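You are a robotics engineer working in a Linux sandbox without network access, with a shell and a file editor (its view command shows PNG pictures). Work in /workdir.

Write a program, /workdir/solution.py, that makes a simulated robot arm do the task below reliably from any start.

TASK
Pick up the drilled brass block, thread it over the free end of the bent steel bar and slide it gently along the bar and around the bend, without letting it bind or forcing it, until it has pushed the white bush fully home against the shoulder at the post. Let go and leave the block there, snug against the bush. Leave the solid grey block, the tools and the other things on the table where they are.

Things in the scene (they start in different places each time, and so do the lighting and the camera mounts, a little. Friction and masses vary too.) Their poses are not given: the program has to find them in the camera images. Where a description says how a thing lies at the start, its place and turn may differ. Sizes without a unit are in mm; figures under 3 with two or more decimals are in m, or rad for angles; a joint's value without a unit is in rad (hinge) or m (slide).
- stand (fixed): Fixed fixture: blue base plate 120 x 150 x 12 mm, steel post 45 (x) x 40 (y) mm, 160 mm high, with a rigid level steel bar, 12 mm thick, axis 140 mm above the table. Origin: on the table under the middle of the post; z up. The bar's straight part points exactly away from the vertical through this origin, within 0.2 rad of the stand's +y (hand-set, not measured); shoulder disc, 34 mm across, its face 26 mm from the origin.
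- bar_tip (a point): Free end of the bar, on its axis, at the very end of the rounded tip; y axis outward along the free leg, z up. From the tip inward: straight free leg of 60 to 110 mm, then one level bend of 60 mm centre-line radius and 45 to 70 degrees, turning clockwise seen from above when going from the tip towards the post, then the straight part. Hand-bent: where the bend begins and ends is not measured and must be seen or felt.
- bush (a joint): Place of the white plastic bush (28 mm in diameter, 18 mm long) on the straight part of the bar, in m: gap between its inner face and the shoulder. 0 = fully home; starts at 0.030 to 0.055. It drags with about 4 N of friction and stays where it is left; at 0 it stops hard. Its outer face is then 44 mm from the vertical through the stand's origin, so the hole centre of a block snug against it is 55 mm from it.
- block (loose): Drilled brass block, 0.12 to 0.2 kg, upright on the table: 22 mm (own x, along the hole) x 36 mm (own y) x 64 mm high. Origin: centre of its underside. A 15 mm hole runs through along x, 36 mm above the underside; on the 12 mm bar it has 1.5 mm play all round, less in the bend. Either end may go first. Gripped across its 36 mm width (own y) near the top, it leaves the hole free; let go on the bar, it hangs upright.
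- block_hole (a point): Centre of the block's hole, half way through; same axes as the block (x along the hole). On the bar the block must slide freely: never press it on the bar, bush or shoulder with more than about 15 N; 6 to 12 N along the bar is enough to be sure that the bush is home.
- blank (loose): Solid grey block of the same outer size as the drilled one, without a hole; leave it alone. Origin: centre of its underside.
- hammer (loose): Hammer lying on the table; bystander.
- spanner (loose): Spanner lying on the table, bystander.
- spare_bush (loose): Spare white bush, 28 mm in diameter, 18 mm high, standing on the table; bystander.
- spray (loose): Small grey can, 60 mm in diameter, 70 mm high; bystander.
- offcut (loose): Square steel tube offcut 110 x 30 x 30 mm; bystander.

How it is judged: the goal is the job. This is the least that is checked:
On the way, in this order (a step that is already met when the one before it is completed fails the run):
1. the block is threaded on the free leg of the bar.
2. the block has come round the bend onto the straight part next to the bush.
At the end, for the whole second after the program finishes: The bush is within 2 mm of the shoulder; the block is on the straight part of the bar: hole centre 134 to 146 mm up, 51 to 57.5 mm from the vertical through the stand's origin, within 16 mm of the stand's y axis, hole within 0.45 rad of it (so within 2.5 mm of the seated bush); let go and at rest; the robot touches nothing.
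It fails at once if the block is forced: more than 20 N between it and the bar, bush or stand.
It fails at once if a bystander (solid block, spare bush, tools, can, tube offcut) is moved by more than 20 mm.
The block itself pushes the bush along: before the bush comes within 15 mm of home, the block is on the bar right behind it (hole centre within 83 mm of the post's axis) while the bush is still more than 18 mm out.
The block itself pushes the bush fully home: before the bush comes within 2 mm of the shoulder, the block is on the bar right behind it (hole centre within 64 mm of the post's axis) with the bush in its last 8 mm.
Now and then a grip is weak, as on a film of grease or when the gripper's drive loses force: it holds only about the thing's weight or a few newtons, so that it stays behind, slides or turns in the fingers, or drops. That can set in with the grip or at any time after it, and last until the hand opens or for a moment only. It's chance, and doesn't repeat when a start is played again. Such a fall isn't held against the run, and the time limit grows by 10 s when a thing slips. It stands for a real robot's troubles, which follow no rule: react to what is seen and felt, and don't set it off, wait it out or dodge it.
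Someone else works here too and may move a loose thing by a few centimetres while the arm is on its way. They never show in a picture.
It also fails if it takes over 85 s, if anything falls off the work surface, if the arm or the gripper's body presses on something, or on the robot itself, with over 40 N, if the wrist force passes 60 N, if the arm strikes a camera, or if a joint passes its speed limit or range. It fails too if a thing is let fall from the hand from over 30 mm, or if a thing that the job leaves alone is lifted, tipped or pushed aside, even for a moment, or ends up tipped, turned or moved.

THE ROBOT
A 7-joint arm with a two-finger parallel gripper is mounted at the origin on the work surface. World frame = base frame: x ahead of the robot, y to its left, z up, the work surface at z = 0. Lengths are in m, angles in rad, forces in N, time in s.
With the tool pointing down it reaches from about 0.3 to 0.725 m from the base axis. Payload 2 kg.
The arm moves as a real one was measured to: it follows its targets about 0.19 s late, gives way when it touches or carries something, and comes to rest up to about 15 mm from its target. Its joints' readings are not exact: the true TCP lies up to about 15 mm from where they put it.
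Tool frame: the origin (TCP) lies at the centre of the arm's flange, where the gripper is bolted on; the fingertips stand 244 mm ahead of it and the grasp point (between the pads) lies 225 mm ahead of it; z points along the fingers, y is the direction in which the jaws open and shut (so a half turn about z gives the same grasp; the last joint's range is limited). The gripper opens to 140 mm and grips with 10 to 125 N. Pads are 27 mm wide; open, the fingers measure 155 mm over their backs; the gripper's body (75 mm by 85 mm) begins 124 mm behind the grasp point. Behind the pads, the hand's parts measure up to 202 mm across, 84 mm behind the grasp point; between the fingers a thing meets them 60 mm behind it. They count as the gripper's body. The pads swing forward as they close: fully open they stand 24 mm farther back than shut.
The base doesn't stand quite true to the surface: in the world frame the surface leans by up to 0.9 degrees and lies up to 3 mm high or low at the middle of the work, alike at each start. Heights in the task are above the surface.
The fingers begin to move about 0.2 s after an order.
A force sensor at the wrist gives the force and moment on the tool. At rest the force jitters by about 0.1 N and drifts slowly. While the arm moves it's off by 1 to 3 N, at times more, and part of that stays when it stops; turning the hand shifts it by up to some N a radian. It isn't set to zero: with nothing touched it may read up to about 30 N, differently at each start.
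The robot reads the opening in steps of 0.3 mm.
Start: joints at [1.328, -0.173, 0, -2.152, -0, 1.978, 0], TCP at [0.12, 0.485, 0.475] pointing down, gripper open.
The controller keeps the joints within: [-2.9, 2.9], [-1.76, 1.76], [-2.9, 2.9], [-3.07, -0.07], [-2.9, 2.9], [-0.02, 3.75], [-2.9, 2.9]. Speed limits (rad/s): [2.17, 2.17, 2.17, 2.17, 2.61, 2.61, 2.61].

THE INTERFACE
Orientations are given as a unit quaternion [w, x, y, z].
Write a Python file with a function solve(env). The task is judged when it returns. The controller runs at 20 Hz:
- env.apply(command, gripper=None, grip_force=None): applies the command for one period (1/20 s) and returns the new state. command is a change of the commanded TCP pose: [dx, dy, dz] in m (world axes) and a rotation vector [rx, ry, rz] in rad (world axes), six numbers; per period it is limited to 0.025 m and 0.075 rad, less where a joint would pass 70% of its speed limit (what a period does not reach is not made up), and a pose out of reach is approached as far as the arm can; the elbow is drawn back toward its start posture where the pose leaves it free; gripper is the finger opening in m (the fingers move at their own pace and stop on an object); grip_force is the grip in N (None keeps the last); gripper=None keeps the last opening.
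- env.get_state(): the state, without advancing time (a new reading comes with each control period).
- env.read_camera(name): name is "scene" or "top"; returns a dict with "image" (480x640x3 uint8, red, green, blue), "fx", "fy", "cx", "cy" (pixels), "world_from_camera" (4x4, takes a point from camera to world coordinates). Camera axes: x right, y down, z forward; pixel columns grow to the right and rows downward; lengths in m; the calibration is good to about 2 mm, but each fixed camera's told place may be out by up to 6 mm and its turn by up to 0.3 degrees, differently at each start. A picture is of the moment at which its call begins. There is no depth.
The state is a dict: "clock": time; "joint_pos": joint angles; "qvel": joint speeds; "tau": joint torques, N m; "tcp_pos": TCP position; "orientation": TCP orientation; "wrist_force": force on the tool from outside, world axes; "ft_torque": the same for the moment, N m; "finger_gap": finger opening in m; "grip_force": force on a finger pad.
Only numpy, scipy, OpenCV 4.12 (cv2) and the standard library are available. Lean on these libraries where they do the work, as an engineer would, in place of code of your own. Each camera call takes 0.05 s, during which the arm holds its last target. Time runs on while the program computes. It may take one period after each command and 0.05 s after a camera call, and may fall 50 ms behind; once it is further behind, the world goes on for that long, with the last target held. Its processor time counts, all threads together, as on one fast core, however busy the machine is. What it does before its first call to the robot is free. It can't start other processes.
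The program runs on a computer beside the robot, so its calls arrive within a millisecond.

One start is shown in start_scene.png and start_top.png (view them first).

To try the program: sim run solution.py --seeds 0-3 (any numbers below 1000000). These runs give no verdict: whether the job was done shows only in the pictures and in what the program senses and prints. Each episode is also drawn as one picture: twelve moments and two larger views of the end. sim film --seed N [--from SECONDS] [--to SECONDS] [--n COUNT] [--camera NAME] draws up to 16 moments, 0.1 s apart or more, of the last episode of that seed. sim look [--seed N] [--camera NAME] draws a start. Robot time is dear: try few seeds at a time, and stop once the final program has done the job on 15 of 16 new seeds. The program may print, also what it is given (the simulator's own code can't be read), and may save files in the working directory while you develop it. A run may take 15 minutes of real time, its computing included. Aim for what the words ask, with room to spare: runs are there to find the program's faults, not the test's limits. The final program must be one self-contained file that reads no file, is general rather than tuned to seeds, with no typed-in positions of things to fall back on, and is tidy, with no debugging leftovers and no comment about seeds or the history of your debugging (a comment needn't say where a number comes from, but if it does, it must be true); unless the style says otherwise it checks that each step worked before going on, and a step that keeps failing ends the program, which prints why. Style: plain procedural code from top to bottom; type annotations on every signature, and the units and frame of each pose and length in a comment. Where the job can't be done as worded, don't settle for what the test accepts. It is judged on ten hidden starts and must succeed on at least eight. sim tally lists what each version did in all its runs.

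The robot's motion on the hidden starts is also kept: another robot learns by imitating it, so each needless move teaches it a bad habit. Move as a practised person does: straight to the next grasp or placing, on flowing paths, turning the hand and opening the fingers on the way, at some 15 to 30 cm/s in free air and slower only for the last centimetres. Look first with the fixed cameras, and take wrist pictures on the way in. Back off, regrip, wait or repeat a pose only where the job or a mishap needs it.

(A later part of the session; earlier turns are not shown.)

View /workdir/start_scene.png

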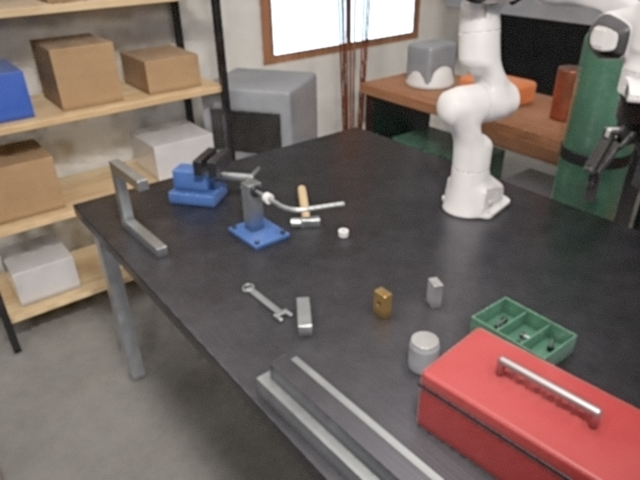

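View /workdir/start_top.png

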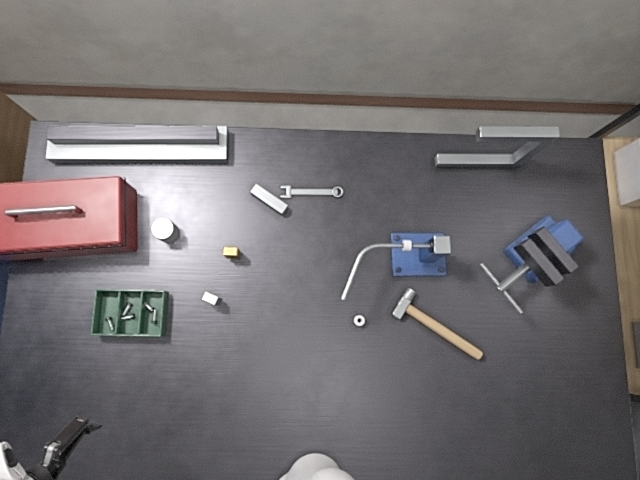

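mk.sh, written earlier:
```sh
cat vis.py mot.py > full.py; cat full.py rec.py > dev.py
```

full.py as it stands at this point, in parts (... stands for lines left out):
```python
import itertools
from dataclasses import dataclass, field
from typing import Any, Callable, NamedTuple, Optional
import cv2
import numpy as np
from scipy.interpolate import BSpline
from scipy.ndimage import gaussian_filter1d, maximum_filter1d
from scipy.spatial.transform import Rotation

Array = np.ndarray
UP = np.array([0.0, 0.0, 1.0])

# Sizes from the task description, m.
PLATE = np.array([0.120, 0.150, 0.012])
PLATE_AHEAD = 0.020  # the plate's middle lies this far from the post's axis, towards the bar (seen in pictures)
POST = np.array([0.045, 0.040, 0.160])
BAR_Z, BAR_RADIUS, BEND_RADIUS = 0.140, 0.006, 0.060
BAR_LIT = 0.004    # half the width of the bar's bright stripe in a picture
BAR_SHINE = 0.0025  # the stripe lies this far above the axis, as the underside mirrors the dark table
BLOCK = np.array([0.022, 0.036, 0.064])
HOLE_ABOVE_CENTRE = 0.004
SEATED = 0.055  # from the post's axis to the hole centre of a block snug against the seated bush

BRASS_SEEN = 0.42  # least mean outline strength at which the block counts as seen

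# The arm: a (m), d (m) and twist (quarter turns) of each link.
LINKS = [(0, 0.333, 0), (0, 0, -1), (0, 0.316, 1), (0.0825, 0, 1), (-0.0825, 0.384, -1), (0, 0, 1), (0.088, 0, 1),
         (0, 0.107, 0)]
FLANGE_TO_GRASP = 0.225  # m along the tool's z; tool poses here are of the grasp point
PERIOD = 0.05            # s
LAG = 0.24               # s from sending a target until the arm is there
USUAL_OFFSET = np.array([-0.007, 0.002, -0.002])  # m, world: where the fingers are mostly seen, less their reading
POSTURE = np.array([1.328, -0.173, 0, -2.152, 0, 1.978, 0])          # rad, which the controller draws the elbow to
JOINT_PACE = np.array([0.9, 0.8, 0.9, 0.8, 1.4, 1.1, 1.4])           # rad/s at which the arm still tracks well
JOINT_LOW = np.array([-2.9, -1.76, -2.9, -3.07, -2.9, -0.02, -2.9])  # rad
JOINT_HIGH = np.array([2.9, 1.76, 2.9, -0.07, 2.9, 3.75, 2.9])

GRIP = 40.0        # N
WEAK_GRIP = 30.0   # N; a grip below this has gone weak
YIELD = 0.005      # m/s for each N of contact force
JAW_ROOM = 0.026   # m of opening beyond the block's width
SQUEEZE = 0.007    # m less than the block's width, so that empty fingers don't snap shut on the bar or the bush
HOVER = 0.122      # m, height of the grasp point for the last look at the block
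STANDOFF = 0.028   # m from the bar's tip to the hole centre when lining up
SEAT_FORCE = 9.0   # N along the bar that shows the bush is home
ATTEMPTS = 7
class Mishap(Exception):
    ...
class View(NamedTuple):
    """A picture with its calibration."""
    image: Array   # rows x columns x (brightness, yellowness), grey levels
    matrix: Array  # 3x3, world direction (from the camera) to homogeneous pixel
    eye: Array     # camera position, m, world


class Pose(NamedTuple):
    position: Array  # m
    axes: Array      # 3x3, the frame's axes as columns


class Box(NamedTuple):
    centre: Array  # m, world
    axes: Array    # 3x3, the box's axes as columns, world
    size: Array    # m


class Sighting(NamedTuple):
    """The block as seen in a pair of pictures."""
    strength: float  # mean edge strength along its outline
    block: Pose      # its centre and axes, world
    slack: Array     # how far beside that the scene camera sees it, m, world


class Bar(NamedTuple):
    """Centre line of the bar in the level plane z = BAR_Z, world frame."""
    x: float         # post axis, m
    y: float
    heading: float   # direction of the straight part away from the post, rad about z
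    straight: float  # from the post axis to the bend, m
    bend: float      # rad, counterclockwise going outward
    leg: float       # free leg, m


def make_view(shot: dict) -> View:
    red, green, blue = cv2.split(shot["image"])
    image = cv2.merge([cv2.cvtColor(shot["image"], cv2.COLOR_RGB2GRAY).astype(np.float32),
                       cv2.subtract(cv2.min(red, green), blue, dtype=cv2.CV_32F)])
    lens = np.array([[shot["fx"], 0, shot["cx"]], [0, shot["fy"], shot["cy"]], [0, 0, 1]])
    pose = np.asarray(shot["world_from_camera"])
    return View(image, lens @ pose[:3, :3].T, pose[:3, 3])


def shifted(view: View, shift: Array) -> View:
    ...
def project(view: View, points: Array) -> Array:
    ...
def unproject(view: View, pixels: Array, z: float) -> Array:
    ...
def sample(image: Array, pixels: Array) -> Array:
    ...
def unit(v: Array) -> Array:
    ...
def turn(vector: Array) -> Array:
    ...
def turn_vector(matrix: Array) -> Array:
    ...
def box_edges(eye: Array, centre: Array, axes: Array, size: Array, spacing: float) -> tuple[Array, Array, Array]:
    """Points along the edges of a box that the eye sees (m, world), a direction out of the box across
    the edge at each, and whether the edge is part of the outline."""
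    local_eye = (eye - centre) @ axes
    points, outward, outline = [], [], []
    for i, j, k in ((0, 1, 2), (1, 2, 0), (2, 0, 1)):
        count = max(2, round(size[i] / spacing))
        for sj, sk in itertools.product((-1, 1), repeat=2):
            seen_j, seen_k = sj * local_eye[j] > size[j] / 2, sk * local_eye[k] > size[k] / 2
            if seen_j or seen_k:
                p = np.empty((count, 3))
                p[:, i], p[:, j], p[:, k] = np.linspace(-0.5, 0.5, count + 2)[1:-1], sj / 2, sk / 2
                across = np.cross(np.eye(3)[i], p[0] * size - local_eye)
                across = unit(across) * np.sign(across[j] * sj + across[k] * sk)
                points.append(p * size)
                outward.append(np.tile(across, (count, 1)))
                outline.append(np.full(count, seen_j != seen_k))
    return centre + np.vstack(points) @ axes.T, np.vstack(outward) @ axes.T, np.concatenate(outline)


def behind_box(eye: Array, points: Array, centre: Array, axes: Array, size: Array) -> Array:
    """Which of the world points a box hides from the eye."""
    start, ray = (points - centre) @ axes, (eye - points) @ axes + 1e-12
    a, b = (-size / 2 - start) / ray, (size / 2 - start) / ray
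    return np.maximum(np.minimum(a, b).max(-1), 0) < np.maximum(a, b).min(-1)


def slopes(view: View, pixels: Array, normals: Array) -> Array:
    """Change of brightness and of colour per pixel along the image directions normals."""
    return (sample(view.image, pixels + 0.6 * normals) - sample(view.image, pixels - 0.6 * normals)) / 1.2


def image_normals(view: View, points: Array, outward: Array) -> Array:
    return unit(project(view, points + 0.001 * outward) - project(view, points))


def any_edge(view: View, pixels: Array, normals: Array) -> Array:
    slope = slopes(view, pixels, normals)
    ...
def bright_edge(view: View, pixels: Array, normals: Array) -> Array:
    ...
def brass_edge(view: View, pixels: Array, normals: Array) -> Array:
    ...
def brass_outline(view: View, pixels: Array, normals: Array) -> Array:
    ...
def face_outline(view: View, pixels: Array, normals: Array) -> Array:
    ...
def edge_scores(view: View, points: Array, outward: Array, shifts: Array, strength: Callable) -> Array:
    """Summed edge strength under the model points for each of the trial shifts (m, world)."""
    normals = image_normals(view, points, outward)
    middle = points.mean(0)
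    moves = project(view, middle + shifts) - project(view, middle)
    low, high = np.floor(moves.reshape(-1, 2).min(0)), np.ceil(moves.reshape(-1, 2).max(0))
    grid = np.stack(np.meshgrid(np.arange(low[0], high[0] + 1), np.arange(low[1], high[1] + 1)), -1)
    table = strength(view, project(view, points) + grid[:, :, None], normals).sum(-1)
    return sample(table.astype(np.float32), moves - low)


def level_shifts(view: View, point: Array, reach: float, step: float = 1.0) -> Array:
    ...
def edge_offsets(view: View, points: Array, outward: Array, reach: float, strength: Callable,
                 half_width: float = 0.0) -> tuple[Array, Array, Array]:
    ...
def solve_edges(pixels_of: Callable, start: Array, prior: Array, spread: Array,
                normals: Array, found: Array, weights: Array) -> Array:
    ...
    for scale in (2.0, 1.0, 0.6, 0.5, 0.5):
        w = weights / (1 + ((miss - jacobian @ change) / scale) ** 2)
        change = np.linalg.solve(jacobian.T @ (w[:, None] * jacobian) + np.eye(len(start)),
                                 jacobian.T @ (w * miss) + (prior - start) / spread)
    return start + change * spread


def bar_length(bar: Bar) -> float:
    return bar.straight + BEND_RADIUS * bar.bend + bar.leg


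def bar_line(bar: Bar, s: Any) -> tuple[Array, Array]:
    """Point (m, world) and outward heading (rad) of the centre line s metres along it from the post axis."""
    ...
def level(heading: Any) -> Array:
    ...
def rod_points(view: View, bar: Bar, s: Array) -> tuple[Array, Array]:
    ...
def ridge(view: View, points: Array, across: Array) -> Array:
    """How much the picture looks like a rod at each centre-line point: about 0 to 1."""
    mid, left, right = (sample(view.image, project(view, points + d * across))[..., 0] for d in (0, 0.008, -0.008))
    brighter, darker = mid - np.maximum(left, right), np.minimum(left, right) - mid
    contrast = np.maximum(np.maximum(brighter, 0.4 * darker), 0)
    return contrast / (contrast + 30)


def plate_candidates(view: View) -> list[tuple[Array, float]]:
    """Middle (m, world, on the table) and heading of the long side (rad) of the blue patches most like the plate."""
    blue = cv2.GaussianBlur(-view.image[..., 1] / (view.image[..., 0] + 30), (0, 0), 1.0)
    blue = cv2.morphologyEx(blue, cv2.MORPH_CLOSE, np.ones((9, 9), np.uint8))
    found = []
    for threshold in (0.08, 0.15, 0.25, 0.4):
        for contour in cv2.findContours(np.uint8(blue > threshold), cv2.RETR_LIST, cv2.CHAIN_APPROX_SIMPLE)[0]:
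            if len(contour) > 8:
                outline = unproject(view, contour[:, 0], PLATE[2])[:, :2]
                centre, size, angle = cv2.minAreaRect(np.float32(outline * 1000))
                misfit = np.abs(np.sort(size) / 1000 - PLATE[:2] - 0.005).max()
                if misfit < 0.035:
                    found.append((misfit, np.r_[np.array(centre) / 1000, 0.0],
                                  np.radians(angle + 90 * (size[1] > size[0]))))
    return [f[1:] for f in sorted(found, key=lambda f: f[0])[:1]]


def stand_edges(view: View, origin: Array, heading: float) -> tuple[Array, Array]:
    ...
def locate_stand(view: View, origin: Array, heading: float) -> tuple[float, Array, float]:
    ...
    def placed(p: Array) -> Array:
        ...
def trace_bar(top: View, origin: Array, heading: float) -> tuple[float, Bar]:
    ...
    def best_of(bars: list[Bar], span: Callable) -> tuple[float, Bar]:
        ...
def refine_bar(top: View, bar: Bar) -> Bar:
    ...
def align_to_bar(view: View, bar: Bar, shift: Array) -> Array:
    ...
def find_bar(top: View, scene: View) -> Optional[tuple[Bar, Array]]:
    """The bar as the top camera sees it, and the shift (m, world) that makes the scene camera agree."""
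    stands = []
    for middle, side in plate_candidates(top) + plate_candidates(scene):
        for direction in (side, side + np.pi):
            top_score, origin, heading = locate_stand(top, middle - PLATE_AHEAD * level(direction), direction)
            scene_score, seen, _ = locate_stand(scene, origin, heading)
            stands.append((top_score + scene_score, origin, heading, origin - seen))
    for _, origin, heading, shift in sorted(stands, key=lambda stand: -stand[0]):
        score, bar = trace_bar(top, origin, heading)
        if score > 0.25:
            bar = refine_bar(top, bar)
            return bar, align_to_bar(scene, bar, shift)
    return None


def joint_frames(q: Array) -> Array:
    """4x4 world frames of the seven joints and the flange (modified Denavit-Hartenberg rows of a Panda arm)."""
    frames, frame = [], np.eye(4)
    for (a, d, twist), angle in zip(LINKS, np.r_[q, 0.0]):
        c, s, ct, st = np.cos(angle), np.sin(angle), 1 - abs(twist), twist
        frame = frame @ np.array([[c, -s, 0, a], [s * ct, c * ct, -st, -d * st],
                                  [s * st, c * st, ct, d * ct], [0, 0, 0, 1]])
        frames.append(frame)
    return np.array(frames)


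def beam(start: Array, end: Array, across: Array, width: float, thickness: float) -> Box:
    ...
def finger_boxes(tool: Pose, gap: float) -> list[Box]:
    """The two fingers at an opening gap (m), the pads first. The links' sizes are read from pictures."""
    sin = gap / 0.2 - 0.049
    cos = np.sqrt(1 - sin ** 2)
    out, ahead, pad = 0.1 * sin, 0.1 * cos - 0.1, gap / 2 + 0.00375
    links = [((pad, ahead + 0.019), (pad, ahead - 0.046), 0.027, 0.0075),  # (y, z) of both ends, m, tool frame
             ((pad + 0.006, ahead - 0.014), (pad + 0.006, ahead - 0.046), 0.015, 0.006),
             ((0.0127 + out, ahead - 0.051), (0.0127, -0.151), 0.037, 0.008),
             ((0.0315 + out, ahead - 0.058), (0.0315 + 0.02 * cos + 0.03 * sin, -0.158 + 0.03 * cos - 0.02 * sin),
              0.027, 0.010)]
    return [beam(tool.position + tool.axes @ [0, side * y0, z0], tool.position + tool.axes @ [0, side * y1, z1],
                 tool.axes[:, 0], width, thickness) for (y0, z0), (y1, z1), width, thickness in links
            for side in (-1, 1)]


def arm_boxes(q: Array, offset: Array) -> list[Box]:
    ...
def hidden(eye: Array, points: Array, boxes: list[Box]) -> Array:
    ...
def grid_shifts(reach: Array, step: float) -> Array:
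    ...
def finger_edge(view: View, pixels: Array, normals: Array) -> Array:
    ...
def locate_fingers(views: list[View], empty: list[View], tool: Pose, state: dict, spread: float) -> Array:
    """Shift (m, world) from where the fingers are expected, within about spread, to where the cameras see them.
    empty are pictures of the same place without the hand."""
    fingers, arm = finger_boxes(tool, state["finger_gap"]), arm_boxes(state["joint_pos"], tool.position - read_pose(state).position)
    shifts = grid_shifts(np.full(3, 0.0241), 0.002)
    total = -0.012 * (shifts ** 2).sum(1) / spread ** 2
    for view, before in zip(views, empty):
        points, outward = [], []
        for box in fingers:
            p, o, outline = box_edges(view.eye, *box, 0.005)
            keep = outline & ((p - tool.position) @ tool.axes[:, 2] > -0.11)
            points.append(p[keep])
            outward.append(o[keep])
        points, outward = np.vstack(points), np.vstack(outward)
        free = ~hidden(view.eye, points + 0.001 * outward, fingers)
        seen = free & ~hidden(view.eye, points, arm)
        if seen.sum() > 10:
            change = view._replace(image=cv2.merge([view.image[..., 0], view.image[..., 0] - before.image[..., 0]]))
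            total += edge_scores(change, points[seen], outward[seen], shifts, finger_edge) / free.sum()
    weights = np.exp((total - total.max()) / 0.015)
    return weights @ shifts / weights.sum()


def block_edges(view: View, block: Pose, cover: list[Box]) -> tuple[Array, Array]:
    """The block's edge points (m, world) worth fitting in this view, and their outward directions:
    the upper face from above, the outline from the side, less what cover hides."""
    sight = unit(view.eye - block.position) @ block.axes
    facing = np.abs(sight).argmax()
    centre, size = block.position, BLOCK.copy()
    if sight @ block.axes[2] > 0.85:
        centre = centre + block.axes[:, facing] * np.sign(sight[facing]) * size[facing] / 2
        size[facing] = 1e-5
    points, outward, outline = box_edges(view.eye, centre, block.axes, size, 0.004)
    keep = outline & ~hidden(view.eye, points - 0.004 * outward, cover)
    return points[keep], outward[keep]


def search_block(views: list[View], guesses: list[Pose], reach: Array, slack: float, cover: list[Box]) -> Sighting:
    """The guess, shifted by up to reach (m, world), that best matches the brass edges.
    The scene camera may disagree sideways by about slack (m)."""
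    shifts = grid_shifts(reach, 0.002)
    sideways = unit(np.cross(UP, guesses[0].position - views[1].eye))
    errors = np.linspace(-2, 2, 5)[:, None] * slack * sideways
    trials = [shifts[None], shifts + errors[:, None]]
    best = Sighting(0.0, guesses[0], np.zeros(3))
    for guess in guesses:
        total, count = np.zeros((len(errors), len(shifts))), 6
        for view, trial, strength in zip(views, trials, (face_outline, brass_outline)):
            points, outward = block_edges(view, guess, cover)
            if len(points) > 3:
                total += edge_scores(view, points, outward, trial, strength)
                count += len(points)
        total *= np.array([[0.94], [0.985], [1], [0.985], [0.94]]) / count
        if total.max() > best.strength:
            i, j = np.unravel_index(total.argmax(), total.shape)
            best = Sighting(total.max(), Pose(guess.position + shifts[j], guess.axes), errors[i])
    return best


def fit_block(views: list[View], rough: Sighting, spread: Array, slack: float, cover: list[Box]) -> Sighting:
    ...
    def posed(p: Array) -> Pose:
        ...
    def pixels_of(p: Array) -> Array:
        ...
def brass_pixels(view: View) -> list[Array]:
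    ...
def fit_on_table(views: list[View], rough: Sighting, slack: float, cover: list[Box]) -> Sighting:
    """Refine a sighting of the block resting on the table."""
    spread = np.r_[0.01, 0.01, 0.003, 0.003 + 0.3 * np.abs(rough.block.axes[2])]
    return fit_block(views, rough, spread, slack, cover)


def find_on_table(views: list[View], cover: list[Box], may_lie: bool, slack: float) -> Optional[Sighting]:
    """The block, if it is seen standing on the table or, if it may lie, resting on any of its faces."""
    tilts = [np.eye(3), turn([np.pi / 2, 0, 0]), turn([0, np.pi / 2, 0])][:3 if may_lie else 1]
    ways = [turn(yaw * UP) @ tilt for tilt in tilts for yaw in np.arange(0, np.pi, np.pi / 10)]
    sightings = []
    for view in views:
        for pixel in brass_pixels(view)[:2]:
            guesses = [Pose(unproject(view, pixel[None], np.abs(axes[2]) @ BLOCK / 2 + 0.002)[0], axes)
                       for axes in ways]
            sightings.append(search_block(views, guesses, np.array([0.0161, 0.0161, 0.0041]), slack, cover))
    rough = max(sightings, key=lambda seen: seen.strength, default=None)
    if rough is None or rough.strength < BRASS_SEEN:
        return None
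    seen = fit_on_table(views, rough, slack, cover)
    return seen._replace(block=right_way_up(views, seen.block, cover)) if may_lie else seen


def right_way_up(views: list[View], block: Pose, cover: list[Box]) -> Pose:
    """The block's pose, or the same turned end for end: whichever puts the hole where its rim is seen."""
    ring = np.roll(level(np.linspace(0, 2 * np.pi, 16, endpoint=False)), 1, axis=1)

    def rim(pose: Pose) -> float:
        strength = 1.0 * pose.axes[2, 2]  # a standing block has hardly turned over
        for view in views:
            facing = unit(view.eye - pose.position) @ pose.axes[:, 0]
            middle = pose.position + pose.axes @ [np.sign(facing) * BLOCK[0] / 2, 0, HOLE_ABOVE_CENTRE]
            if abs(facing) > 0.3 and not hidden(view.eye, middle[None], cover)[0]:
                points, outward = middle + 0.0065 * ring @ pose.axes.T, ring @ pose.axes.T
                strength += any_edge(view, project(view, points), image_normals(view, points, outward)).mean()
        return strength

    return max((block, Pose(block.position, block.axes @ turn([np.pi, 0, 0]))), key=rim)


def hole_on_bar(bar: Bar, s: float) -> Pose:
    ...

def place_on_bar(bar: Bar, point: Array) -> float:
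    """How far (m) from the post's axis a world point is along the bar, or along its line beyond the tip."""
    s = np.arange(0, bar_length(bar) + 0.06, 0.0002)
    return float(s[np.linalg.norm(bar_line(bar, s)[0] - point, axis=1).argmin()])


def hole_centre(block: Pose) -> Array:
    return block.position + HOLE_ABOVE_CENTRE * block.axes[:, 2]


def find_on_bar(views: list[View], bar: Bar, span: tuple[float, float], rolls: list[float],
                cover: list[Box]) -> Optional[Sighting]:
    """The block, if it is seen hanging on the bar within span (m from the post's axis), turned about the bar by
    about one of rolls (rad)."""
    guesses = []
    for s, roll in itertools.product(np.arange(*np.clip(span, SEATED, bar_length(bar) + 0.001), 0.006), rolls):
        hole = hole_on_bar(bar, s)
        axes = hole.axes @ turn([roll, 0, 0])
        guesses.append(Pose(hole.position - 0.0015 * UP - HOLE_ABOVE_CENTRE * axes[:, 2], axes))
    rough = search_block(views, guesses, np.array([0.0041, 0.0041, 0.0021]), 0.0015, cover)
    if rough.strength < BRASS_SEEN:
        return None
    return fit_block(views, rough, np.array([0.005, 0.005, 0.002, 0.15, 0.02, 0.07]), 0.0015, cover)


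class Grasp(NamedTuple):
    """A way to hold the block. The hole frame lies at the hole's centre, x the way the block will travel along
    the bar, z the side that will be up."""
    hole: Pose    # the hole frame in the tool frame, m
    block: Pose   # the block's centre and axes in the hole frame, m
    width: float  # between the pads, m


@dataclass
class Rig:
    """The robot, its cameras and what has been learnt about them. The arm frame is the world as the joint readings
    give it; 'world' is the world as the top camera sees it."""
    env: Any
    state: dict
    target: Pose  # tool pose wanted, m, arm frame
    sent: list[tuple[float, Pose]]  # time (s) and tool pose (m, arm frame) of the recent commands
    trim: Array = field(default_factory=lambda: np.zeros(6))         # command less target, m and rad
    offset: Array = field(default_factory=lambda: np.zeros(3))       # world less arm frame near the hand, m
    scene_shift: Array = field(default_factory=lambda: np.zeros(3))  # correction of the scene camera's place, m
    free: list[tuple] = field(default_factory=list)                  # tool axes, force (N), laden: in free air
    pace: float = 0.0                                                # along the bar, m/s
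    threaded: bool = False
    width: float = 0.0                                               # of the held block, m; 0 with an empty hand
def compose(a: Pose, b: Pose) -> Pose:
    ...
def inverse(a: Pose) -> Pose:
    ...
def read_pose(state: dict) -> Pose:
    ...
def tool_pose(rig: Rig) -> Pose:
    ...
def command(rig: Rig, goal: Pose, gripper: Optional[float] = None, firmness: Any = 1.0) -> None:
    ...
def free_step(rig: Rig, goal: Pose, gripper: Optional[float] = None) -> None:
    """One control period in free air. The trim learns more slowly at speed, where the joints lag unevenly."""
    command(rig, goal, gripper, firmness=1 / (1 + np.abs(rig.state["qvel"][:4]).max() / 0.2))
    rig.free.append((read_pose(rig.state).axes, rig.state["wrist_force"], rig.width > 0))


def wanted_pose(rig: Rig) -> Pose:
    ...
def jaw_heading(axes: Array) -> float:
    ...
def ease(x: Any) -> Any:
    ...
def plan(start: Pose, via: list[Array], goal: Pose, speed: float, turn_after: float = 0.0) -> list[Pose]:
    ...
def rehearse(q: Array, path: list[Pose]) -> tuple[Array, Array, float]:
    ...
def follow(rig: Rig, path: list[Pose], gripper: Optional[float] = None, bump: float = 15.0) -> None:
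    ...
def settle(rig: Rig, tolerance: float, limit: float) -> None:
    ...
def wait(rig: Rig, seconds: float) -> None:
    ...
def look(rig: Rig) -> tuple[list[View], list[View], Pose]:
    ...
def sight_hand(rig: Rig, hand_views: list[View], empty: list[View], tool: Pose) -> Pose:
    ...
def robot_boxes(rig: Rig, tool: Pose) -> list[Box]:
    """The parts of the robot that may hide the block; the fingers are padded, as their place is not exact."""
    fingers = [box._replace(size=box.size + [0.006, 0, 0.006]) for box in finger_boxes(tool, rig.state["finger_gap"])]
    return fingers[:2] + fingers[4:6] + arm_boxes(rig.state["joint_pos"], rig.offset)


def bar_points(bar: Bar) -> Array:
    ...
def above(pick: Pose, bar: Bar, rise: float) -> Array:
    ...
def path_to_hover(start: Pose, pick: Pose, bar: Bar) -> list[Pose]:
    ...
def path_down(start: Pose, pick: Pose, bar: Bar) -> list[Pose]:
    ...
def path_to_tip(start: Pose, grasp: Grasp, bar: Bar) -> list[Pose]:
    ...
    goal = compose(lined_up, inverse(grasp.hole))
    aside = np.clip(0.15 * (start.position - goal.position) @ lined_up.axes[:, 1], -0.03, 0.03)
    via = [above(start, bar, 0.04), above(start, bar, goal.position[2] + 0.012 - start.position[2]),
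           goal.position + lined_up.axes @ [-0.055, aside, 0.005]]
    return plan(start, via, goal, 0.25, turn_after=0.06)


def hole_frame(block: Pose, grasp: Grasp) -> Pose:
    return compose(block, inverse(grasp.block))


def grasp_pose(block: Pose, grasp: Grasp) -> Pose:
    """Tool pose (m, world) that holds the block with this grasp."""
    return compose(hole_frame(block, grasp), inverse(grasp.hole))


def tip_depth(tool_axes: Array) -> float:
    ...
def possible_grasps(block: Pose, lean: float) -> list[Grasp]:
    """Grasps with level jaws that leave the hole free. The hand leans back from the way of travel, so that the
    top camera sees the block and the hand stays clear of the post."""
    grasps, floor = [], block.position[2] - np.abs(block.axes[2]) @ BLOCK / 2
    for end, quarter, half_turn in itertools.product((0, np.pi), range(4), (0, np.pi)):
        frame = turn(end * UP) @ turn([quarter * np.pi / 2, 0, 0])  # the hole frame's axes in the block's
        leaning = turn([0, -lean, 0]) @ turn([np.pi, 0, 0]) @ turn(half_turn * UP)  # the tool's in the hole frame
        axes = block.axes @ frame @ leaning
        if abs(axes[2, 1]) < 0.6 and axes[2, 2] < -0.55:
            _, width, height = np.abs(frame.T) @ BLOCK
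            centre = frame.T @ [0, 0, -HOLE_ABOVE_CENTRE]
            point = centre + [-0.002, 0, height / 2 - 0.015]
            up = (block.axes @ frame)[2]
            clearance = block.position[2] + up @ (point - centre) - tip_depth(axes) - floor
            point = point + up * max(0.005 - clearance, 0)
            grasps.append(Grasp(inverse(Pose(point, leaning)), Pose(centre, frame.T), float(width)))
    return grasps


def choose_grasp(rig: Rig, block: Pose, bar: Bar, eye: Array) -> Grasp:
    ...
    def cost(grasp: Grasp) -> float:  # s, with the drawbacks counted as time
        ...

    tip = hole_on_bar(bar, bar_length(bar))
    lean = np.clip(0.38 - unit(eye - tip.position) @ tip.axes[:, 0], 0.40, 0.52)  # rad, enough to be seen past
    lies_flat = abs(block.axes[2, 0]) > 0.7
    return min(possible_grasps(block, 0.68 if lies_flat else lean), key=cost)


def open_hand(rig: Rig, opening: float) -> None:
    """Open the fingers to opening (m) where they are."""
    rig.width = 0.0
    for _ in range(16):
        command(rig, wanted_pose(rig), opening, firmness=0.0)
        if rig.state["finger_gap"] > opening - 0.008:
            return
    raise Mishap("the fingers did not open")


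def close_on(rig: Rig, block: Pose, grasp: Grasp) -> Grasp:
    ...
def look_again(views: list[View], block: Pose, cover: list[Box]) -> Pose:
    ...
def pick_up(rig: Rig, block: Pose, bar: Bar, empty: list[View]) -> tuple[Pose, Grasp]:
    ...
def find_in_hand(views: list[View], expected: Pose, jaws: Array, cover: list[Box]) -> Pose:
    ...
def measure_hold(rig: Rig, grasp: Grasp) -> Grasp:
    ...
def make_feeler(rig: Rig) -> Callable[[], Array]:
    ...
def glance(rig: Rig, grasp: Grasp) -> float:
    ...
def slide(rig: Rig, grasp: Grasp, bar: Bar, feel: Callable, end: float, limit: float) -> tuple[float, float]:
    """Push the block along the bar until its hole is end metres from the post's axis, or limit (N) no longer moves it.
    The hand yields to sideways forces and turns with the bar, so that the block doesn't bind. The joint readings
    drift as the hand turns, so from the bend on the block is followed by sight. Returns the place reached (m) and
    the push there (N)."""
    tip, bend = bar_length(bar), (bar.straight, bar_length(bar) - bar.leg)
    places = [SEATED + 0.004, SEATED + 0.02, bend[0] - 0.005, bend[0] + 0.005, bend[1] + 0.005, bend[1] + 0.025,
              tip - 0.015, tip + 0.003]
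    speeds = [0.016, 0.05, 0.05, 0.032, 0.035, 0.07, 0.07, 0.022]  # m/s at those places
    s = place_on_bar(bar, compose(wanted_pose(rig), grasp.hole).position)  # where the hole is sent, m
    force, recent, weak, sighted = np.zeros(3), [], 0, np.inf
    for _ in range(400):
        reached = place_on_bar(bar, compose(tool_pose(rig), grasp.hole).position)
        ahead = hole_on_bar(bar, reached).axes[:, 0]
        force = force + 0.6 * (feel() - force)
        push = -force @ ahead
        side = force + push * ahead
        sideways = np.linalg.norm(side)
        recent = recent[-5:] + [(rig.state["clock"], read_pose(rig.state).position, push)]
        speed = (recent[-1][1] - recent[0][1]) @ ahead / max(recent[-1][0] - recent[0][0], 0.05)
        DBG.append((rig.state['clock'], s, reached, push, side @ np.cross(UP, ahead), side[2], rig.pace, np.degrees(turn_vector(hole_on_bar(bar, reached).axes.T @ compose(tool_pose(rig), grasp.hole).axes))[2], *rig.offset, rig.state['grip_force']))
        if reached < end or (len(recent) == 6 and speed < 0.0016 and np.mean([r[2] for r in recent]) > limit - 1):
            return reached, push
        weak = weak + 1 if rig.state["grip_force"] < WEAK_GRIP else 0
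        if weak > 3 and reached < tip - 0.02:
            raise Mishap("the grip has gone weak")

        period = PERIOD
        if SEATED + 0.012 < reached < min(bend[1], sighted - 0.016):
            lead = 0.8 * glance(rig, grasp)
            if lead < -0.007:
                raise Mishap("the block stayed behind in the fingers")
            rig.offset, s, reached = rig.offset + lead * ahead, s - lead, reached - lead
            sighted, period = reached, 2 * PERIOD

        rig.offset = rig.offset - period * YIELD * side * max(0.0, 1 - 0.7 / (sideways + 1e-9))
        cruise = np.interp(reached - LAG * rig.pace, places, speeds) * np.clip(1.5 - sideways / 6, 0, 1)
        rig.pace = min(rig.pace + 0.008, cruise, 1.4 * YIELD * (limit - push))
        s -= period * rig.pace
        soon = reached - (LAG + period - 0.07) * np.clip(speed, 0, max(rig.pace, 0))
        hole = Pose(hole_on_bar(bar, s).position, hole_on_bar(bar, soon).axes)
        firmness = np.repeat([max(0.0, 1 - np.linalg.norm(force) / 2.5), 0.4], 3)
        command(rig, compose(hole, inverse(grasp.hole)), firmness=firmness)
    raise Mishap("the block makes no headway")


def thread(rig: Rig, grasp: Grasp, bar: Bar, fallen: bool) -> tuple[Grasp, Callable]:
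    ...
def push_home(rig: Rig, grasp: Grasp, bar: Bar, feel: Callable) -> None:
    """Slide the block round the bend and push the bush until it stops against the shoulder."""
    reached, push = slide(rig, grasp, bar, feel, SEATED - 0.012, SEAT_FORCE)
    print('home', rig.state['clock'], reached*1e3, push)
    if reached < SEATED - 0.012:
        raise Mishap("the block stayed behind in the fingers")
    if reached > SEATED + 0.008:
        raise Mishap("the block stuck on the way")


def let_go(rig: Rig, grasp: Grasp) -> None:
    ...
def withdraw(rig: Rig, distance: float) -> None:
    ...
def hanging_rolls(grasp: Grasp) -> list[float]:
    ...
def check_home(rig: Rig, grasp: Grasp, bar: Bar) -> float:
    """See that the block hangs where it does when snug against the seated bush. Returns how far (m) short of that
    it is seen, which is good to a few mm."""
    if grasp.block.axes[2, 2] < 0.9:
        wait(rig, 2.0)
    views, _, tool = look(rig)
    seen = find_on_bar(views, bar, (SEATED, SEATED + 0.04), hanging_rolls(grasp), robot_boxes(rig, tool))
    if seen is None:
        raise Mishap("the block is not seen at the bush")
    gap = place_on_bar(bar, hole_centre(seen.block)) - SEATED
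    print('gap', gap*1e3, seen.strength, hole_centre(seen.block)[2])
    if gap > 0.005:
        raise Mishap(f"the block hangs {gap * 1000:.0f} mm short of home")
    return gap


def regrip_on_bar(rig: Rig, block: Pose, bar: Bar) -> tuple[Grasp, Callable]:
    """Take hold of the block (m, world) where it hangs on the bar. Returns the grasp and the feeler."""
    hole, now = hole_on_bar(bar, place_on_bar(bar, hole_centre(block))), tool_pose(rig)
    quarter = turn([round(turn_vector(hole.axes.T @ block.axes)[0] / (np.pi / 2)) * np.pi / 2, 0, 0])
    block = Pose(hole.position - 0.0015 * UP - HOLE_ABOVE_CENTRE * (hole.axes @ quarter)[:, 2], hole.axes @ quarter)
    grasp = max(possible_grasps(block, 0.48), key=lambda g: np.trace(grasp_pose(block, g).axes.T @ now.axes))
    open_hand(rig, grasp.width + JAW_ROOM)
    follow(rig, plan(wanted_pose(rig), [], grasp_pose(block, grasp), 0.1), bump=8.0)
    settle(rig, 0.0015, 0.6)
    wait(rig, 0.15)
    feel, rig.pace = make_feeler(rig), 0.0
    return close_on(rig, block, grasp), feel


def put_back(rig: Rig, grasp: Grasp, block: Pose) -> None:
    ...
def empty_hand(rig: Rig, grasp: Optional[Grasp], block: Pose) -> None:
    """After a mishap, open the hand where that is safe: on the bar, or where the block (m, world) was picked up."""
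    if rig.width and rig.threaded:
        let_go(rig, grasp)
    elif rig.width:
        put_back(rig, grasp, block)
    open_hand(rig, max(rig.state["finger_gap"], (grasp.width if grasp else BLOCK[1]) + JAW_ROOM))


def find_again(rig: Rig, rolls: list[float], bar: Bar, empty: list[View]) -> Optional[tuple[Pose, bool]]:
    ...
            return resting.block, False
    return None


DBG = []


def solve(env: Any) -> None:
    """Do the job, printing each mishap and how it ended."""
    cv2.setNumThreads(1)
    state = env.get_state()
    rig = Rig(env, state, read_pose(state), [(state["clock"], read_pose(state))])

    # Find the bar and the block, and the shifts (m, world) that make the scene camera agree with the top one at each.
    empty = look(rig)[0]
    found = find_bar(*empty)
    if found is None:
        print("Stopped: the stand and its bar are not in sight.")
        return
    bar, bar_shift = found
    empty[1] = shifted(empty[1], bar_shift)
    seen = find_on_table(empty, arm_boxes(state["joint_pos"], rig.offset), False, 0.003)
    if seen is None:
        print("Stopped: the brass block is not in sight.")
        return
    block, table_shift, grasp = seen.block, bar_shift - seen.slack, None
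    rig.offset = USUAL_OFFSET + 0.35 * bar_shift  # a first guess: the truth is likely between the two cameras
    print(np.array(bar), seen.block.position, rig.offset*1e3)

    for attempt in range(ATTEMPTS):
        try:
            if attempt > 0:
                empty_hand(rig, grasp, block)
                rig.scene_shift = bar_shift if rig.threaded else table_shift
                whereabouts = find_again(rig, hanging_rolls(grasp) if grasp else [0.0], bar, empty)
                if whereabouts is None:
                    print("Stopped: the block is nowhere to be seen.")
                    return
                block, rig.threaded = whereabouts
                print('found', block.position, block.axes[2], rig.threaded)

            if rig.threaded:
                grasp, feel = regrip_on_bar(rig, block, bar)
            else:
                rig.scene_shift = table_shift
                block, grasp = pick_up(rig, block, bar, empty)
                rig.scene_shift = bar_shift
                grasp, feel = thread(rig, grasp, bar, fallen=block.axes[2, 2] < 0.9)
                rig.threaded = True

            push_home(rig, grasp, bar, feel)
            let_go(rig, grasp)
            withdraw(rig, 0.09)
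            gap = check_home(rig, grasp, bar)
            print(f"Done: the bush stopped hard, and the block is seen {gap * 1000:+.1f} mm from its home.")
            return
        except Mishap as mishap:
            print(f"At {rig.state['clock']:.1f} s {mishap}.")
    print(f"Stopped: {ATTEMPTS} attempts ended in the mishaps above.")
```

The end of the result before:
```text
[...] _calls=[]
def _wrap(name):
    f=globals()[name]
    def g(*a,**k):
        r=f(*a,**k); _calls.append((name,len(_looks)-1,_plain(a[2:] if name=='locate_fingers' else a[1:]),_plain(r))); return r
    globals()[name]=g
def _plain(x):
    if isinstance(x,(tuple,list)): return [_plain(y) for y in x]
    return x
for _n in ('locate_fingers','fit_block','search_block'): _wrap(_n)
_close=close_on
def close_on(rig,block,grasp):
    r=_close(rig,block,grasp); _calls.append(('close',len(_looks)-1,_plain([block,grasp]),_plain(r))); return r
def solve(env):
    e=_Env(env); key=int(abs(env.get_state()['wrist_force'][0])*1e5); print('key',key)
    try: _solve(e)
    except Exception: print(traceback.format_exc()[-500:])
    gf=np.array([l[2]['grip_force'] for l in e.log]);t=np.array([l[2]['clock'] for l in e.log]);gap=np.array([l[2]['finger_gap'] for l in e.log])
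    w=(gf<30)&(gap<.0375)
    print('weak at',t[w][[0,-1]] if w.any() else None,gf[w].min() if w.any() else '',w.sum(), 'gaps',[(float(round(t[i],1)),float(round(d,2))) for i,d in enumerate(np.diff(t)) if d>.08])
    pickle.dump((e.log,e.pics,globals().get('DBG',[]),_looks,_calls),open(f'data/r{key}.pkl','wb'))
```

```bash
cd /workdir && sed -n 298,358p vis.py; python3 -m pyflakes full.py 2>&1 | head; awk 'length>120{print FILENAME": "FNR}' vis.py mot.py; sim tally | tail -30
```

```text
                outline = unproject(view, contour[:, 0], PLATE[2])[:, :2]
                centre, size, angle = cv2.minAreaRect(np.float32(outline * 1000))
                misfit = np.abs(np.sort(size) / 1000 - PLATE[:2] - 0.005).max()
                if misfit < 0.035:
                    found.append((misfit, np.r_[np.array(centre) / 1000, 0.0],
                                  np.radians(angle + 90 * (size[1] > size[0]))))
    return [f[1:] for f in sorted(found, key=lambda f: f[0])[:1]]


def stand_edges(view: View, origin: Array, heading: float) -> tuple[Array, Array]:
    """Visible edge points (m, world) of the plate's top and the post, with their outward directions."""
    axes = turn((heading - np.pi / 2) * UP)
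    post = (origin + UP * POST[2] / 2, axes, POST)
    plate_points, plate_out, _ = box_edges(view.eye, origin + axes @ [0, PLATE_AHEAD, 0.008], axes,
                                           PLATE * [1, 1, 0.3], 0.010)
    post_points, post_out, _ = box_edges(view.eye, *post, 0.004)
    free, top = ~behind_box(view.eye, plate_points, *post), post_points[:, 2] > POST[2] - 0.001
    return np.vstack([plate_points[free], post_points[top]]), np.vstack([plate_out[free], post_out[top]])


def locate_stand(view: View, origin: Array, heading: float) -> tuple[float, Array, float]:
    """Edge score, origin (m, world) and heading (rad) of the stand as this camera sees it, from rough values."""
    shifts, headings = level_shifts(view, origin, 8), heading + np.linspace(-0.1, 0.1, 5)
    scores = np.array([edge_scores(view, *stand_edges(view, origin, h), shifts, any_edge) for h in headings])
    i, j = np.unravel_index(scores.argmax(), scores.shape)
    origin, heading = origin + shifts[j], headings[i]
    points, outward = stand_edges(view, origin, heading)

    def placed(p: Array) -> Array:
        return origin + (points - origin) @ turn(p[2] * UP).T + [p[0], p[1], 0]

    p = np.zeros(3)
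    for reach in (2.0, 1.25):
        p = solve_edges(lambda q: project(view, placed(q)), p, np.zeros(3), np.array([0.01, 0.01, 0.1]),
                           *edge_offsets(view, placed(p), outward, reach, any_edge))
    return float(scores.max()) / len(points), origin + [p[0], p[1], 0], heading + p[2]


def trace_bar(top: View, origin: Array, heading: float) -> tuple[float, Bar]:
    """The bar that best follows a bright line from the post, with its score (0 to 1)."""
    def best_of(bars: list[Bar], span: Callable) -> tuple[float, Bar]:
        points, headings = (np.array(a) for a in zip(*[bar_line(b, span(b)) for b in bars]))
        scores = ridge(top, points, level(headings + np.pi / 2)).mean(1)
        return float(scores.max()), bars[scores.argmax()]

    side = level(heading + np.pi / 2)
    _, bar = best_of([Bar(*(origin + d * side)[:2], h, 1.0, 1.0, 0.06) for d in (-0.002, 0, 0.002)
                          for h in heading + np.arange(-0.33, 0.33, 0.015)], lambda b: np.linspace(0.03, 0.13, 30))
    return best_of([bar._replace(straight=s, bend=a) for s in np.arange(0.11, 0.19, 0.003)
                          for a in np.radians(np.arange(42, 74, 2.5))],
                         lambda b: np.linspace(b.straight - 0.01, bar_length(b) - 0.005, 40))


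def refine_bar(top: View, bar: Bar) -> Bar:
    """Fit the centre line to the bar's two sides, and find where the bar ends."""
    prior, spread = np.array(bar[:5]), np.array([0.0007, 0.0007, 0.05, 0.02, 0.2])
    for reach in (2.0, 1.5, 1.0):
        s = np.r_[np.arange(0.032, 0.052, 0.003), np.arange(0.105, bar_length(bar) - 0.006, 0.002)]
        edges = edge_offsets(top, *rod_points(top, bar, s), reach, bright_edge, BAR_LIT)
        p = solve_edges(lambda q: project(top, rod_points(top, Bar(*q, bar.leg), s)[0]),
                           np.array(bar[:5]), prior, spread, *edges)
vis.py: 459
mot.py: 415
version 1, probe.py: 4 runs, on seeds 0-3; peak wrist force 0 N, highest fall 0 mm, largest shift of a thing to be left alone 0 mm
version 2, exp1.py: 2 runs, on seeds 0-1; peak wrist force 4 N, highest fall 0 mm, largest shift of a thing to be left alone 0 mm
version 3, probe.py: 16 runs, on seeds 4-19; peak wrist force 0 N, highest fall 0 mm, largest shift of a thing to be left alone 0 mm
version 4, dev.py: 2 runs, on seeds 0-1; peak wrist force 0 N, highest fall 0 mm, largest shift of a thing to be left alone 0 mm
version 5, dev.py: 2 runs, on seeds 0-1; peak wrist force 9 N, highest fall 0 mm, largest shift of a thing to be left alone 0 mm
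version 6, dev.py: 6 runs, on seeds 1-6; peak wrist force 10 N, highest fall 1 mm, largest shift of a thing to be left alone 0 mm
version 7, dev.py: 8 runs, on seeds 6-13; peak wrist force 10 N, highest fall 0 mm, largest shift of a thing to be left alone 0 mm
version 8, dev2.py: 3 runs, on seeds 10-12; peak wrist force 10 N, highest fall 0 mm, largest shift of a thing to be left alone 0 mm
version 9, dev.py: 6 runs, on seeds 11,14-18; peak wrist force 11 N, highest fall 0 mm, largest shift of a thing to be left alone 0 mm
version 10, dev2.py: 7 runs, on seeds 16,19-23; peak wrist force 16 N, highest fall 80 mm, largest shift of a thing to be left alone 0 mm
version 11, dev2.py: 4 runs, on seeds 20,24-26; peak wrist force 9 N, highest fall 79 mm, largest shift of a thing to be left alone 2 mm
The program as it stands hasn't run.
```

```bash
cd /workdir && sh mk.sh && cat > tidy.py <<'EOF'
import re
s = open('full.py').read()
def rep(a, b, n=1):
    global s
    assert s.count(a) == n, (a, s.count(a))
    s = s.replace(a, b)
def doc(name, text):
    global s
    m = re.search(r'^def %s\(.*?\) -> [^\n]*:\n' % name, s, re.S | re.M)
    s = s[:m.end()] + '    """%s"""\n' % text + s[m.end():]
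def section(before, title):
    rep(before, '# ---- %s ' % title + '-' * (112 - len(title)) + '\n\n' + before)
# debugging
s = re.sub(r"^ *print\('(hover|inhand|held|  glance|thread|home|gap|found)'.*\n", '', s, flags=re.M)
s = re.sub(r"^ *DBG\.append.*\n", '', s, flags=re.M)
rep("DBG = []\n\n\n", "")
rep("    print(np.array(bar), seen.block.position, rig.offset*1e3)\n", "")
rep("    reached, push = slide(rig, grasp, bar, feel, SEATED - 0.012, SEAT_FORCE)", "    reached, _ = slide(rig, grasp, bar, feel, SEATED - 0.012, SEAT_FORCE)")

s = '''"""Thread the drilled brass block on the bent bar and push the bush home with it.

The two fixed cameras give the bar's shape and the block's pose. The joint readings are too rough for a hole with
1.5 mm of play, so the fingers and the held block are sighted as well. On the bar the hand yields to the wrist force.
A step that fails raises Mishap; the hand is then emptied, the block is found again and the job goes on from there.

Units are m, rad, N and s. 'World' is the base frame as the top camera sees it; the 'arm frame' is the base frame as
the joint readings give it. Tool poses are of the grasp point between the pads.
"""
''' + s

a, b = s.index('# Sizes from the task description, m.'), s.index('BRASS_SEEN = ')
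s = s[:a] + '''# Sizes from the task description, m, each in the thing's own frame.
PLATE = np.array([0.120, 0.150, 0.012])
POST = np.array([0.045, 0.040, 0.160])
BLOCK = np.array([0.022, 0.036, 0.064])
HOLE_ABOVE_CENTRE = 0.004
BAR_Z, BEND_RADIUS = 0.140, 0.060
SEATED = 0.055  # from the post's axis to the hole centre of a block snug against the seated bush

# How the things look in pictures.
PLATE_AHEAD = 0.020  # m from the post's axis to the plate's middle, towards the bar
BAR_LIT = 0.004      # m, half the width of the bar's bright stripe
BAR_SHINE = 0.0025   # m, height of that stripe above the bar's axis
''' + s[b:]
rep("BRASS_SEEN = 0.42  #", "BRASS_SEEN = 0.42    #")
rep("# m along the tool's z; tool poses here are of the grasp point", "# m along the tool's z")
rep("rad/s at which the arm still tracks well\n", "rad/s at which the arm still tracks well\n")
rep("JOINT_HIGH = np.array([2.9, 1.76, 2.9, -0.07, 2.9, 3.75, 2.9])\n", "JOINT_HIGH = np.array([2.9, 1.76, 2.9, -0.07, 2.9, 3.75, 2.9])       # rad\n")
rep("class Pose(NamedTuple):\n", 'class Pose(NamedTuple):\n    """A frame within another, which is named where the pose is used."""\n')
rep("class Box(NamedTuple):\n", 'class Box(NamedTuple):\n    """A box in the world frame."""\n')
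rep("    size: Array    # m\n", "    size: Array    # m, along its own axes\n")
rep("    x: float         # post axis, m\n    y: float\n", "    x: float         # post axis, m\n    y: float         # post axis, m\n")
rep('''    """The robot, its cameras and what has been learnt about them. The arm frame is the world as the joint readings
    give it; 'world' is the world as the top camera sees it."""''', '''    """The robot, its cameras and what has been learnt about them."""''')
rep("# correction of the scene camera's place, m", "# added to the scene camera's place, m, world")
rep("    threaded: bool = False\n", "    threaded: bool = False                                           # the block is on the bar\n")
rep('''of the blue patches most like the plate."""''', '''of the blue patch most like the plate,
    if there is one."""''')
rep("def plate_candidates(", "def find_plate(")
rep("plate_candidates(", "find_plate(", 2)
rep('''    fingers, arm = finger_boxes(tool, state["finger_gap"]), arm_boxes(state["joint_pos"], tool.position - read_pose(state).position)
''', '''    fingers = finger_boxes(tool, state["finger_gap"])
    arm = arm_boxes(state["joint_pos"], tool.position - read_pose(state).position)
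''')
rep("\n                           *edge_offsets(view, placed", "\n                        *edge_offsets(view, placed")
rep("\n                           np.array(bar[:5]), prior", "\n                        np.array(bar[:5]), prior")
rep("\n                          for h in heading", "\n                      for h in heading")
rep("\n                          for a in np.radians", "\n                    for a in np.radians")
rep("\n                         lambda b: np.linspace(b.straight", "\n                   lambda b: np.linspace(b.straight")
rep('''    """The bar that best follows a bright line from the post, with its score (0 to 1)."""''',
    '''    """The bar that best follows a bright line from the post at origin (m, world), roughly along heading (rad),
    with its score (0 to 1)."""''')
rep('''    """Points along the edges of a box that the eye sees (m, world), a direction out of the box across
    the edge at each, and whether the edge is part of the outline."""''',
    '''    """Points (m, world), spacing (m) apart, along the edges of a box that the eye (m, world) sees; a direction out
    of the box across the edge at each; and whether the edge is part of the outline."""''')
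rep('"""Which of the world points a box hides from the eye."""', '"""Which of the points a box hides from the eye (all m, world)."""')
rep('''    """The block's edge points (m, world) worth fitting in this view, and their outward directions:
    the upper face''', '''    """The edge points (m, world) of the block (m, world) worth fitting in this view, and their outward directions:
    the upper face''')
rep('''"""The guess, shifted by up to reach (m, world), that best matches the brass edges.''', '''"""The guess (m, world), shifted by up to reach (m, world), that best matches the brass edges.''')
rep('"""Refine a sighting of the block resting on the table."""', '"""Refine a sighting of the block resting on the table. The scene camera may disagree by about slack (m)."""')
rep('''resting on any of its faces."""''', '''resting on any of its faces.
    The scene camera may disagree sideways by about slack (m)."""''')
rep('''"""The block's pose, or the same turned end for end: whichever puts the hole where its rim is seen."""''',
    '''"""The block's pose (m, world), or the same turned end for end: whichever puts the hole where its rim is seen."""''')
rep('''"""Grasps with level jaws that leave the hole free. The hand leans back from the way of travel, so that the
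    top camera sees the block and the hand stays clear of the post."""''',
    '''"""Grasps of the block (m, world) with level jaws that leave the hole free. The hand leans back from the way of
    travel by lean (rad), so that the top camera sees the block and the hand stays clear of the post."""''')
rep('"""One control period in free air. The trim learns more slowly at speed, where the joints lag unevenly."""',
    '"""One control period towards a tool pose (m, world) in free air. The trim learns more slowly at speed, where\n    the joints lag unevenly."""')
rep('"""The parts of the robot that may hide the block; the fingers are padded, as their place is not exact."""',
    '"""The parts of the robot that may hide the block, with the tool at a pose (m, world). The fingers are padded,\n    as their place is not exact."""')
rep('"""The two fingers at an opening gap (m), the pads first. The links\' sizes are read from pictures."""',
    '"""The two fingers of a tool (m, world) at an opening gap (m), the pads first."""')
rep("    speeds = [0.016, 0.05, 0.05, 0.032, 0.035, 0.07, 0.07, 0.022]  # m/s at those places",
    "    speeds = [0.016, 0.05, 0.05, 0.032, 0.035, 0.07, 0.07, 0.022]  # m/s at those places (m from the post's axis)")

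doc('make_view', 'A camera reading as brightness and yellowness, with its calibration.')
doc('unit', 'Vectors scaled to length 1.')
doc('image_normals', 'The image directions of the world directions outward at points (m, world).')
doc('any_edge', 'Strength of an edge of either sign, in brightness or colour.')
doc('bar_length', "Length (m) of the centre line from the post's axis to the tip.")
doc('hidden', 'Which of the points any of the boxes hides from the eye (all m, world).')
doc('hole_centre', "The hole's centre (m, world) of a block (m, world).")
doc('compose', "Pose b (m), given in frame a, in the frame that a is given in.")
doc('inverse', "The outer frame as a pose (m) in frame a.")
doc('ease', 'A smooth step from 0 to 1 as x goes from 0 to 1.')
doc('wait', 'Hold the target in free air.')
doc('hole_frame', 'The hole frame (m, world) of a block (m, world) held with this grasp.')

section('def make_view(', 'Pictures and edges')
section('def bar_length(', 'Finding the stand and its bar')
section('def joint_frames(', 'Finding the hand')
section('def block_edges(', 'Finding the block')
section('class Grasp(', 'Moving the arm')
section('def look(', 'Choosing the grasp and the way there')
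section('def open_hand(', 'The steps of the job')
section('def regrip_on_bar(', 'After a mishap')
section('def solve(', 'The job')
open('solution.py', 'w').write(s.rstrip() + '\n')
EOF
python3 tidy.py && python3 - <<'EOF'
import ast,re
s=open('/workdir/solution.py').read(); t=ast.parse(s)
for n in ast.walk(t):
    if isinstance(n,ast.FunctionDef):
        if n.returns is None or any(a.annotation is None for a in n.args.args): print('unannotated',n.name)
        if not ast.get_docstring(n): print('nodoc',n.name)
        used={m.id for m in ast.walk(n) if isinstance(m,ast.Name) and isinstance(m.ctx,ast.Load)}
        for a in n.args.args:
            if a.arg not in used: print('unused arg',n.name,a.arg)
        for m in ast.walk(n):
            if isinstance(m,ast.Name) and isinstance(m.ctx,ast.Store) and m.id not in used and m.id!='_': print('unused var',n.name,m.id)
for n in t.body:
    names=[n.name] if hasattr(n,'name') else [m.id for m in ast.walk(n) if isinstance(m,ast.Name) and isinstance(m.ctx,ast.Store)] if isinstance(n,ast.Assign) else [a.asname or a.name for a in getattr(n,'names',[])]
    for x in names:
        if len(re.findall(r'\b'+x+r'\b',s))<2: print('unused',x)
for i,l in enumerate(s.split('\n')):
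    if len(l)>120: print('long',i+1,len(l))
    if 'print' in l: print(l)
print(len(s.split('\n')))
EOF
sed -n 1,65p solution.py
```

```text
nodoc placed
nodoc best_of
nodoc posed
nodoc pixels_of
nodoc rim
nodoc cost
    """Do the job, printing each mishap and how it ended."""
        print("Stopped: the stand and its bar are not in sight.")
        print("Stopped: the brass block is not in sight.")
                    print("Stopped: the block is nowhere to be seen.")
            print(f"Done: the bush stopped hard, and the block is seen {gap * 1000:+.1f} mm from its home.")
            print(f"At {rig.state['clock']:.1f} s {mishap}.")
    print(f"Stopped: {ATTEMPTS} attempts ended in the mishaps above.")
1287
"""Thread the drilled brass block on the bent bar and push the bush home with it.

The two fixed cameras give the bar's shape and the block's pose. The joint readings are too rough for a hole with
1.5 mm of play, so the fingers and the held block are sighted as well. On the bar the hand yields to the wrist force.
A step that fails raises Mishap; the hand is then emptied, the block is found again and the job goes on from there.

Units are m, rad, N and s. 'World' is the base frame as the top camera sees it; the 'arm frame' is the base frame as
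the joint readings give it. Tool poses are of the grasp point between the pads.
"""
import itertools
from dataclasses import dataclass, field
from typing import Any, Callable, NamedTuple, Optional

import cv2
import numpy as np
from scipy.interpolate import BSpline
from scipy.ndimage import gaussian_filter1d, maximum_filter1d
from scipy.spatial.transform import Rotation

Array = np.ndarray
UP = np.array([0.0, 0.0, 1.0])

# Sizes from the task description, m, each in the thing's own frame.
PLATE = np.array([0.120, 0.150, 0.012])
POST = np.array([0.045, 0.040, 0.160])
BLOCK = np.array([0.022, 0.036, 0.064])
HOLE_ABOVE_CENTRE = 0.004
BAR_Z, BEND_RADIUS = 0.140, 0.060
SEATED = 0.055  # from the post's axis to the hole centre of a block snug against the seated bush

# How the things look in pictures.
PLATE_AHEAD = 0.020  # m from the post's axis to the plate's middle, towards the bar
BAR_LIT = 0.004      # m, half the width of the bar's bright stripe
BAR_SHINE = 0.0025   # m, height of that stripe above the bar's axis
BRASS_SEEN = 0.42    # least mean outline strength at which the block counts as seen

# The arm: a (m), d (m) and twist (quarter turns) of each link.
LINKS = [(0, 0.333, 0), (0, 0, -1), (0, 0.316, 1), (0.0825, 0, 1), (-0.0825, 0.384, -1), (0, 0, 1), (0.088, 0, 1),
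         (0, 0.107, 0)]
FLANGE_TO_GRASP = 0.225  # m along the tool's z
PERIOD = 0.05            # s
LAG = 0.24               # s from sending a target until the arm is there
USUAL_OFFSET = np.array([-0.007, 0.002, -0.002])  # m, world: where the fingers are mostly seen, less their reading
POSTURE = np.array([1.328, -0.173, 0, -2.152, 0, 1.978, 0])          # rad, which the controller draws the elbow to
JOINT_PACE = np.array([0.9, 0.8, 0.9, 0.8, 1.4, 1.1, 1.4])           # rad/s at which the arm still tracks well
JOINT_LOW = np.array([-2.9, -1.76, -2.9, -3.07, -2.9, -0.02, -2.9])  # rad
JOINT_HIGH = np.array([2.9, 1.76, 2.9, -0.07, 2.9, 3.75, 2.9])       # rad

GRIP = 40.0        # N
WEAK_GRIP = 30.0   # N; a grip below this has gone weak
YIELD = 0.005      # m/s for each N of contact force
JAW_ROOM = 0.026   # m of opening beyond the block's width
SQUEEZE = 0.007    # m less than the block's width, so that empty fingers don't snap shut on the bar or the bush
HOVER = 0.122      # m, height of the grasp point for the last look at the block
STANDOFF = 0.028   # m from the bar's tip to the hole centre when lining up
SEAT_FORCE = 9.0   # N along the bar that shows the bush is home
ATTEMPTS = 7


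class Mishap(Exception):
    """A step did not work; the job goes on from a fresh look."""


class View(NamedTuple):
    """A picture with its calibration."""
```

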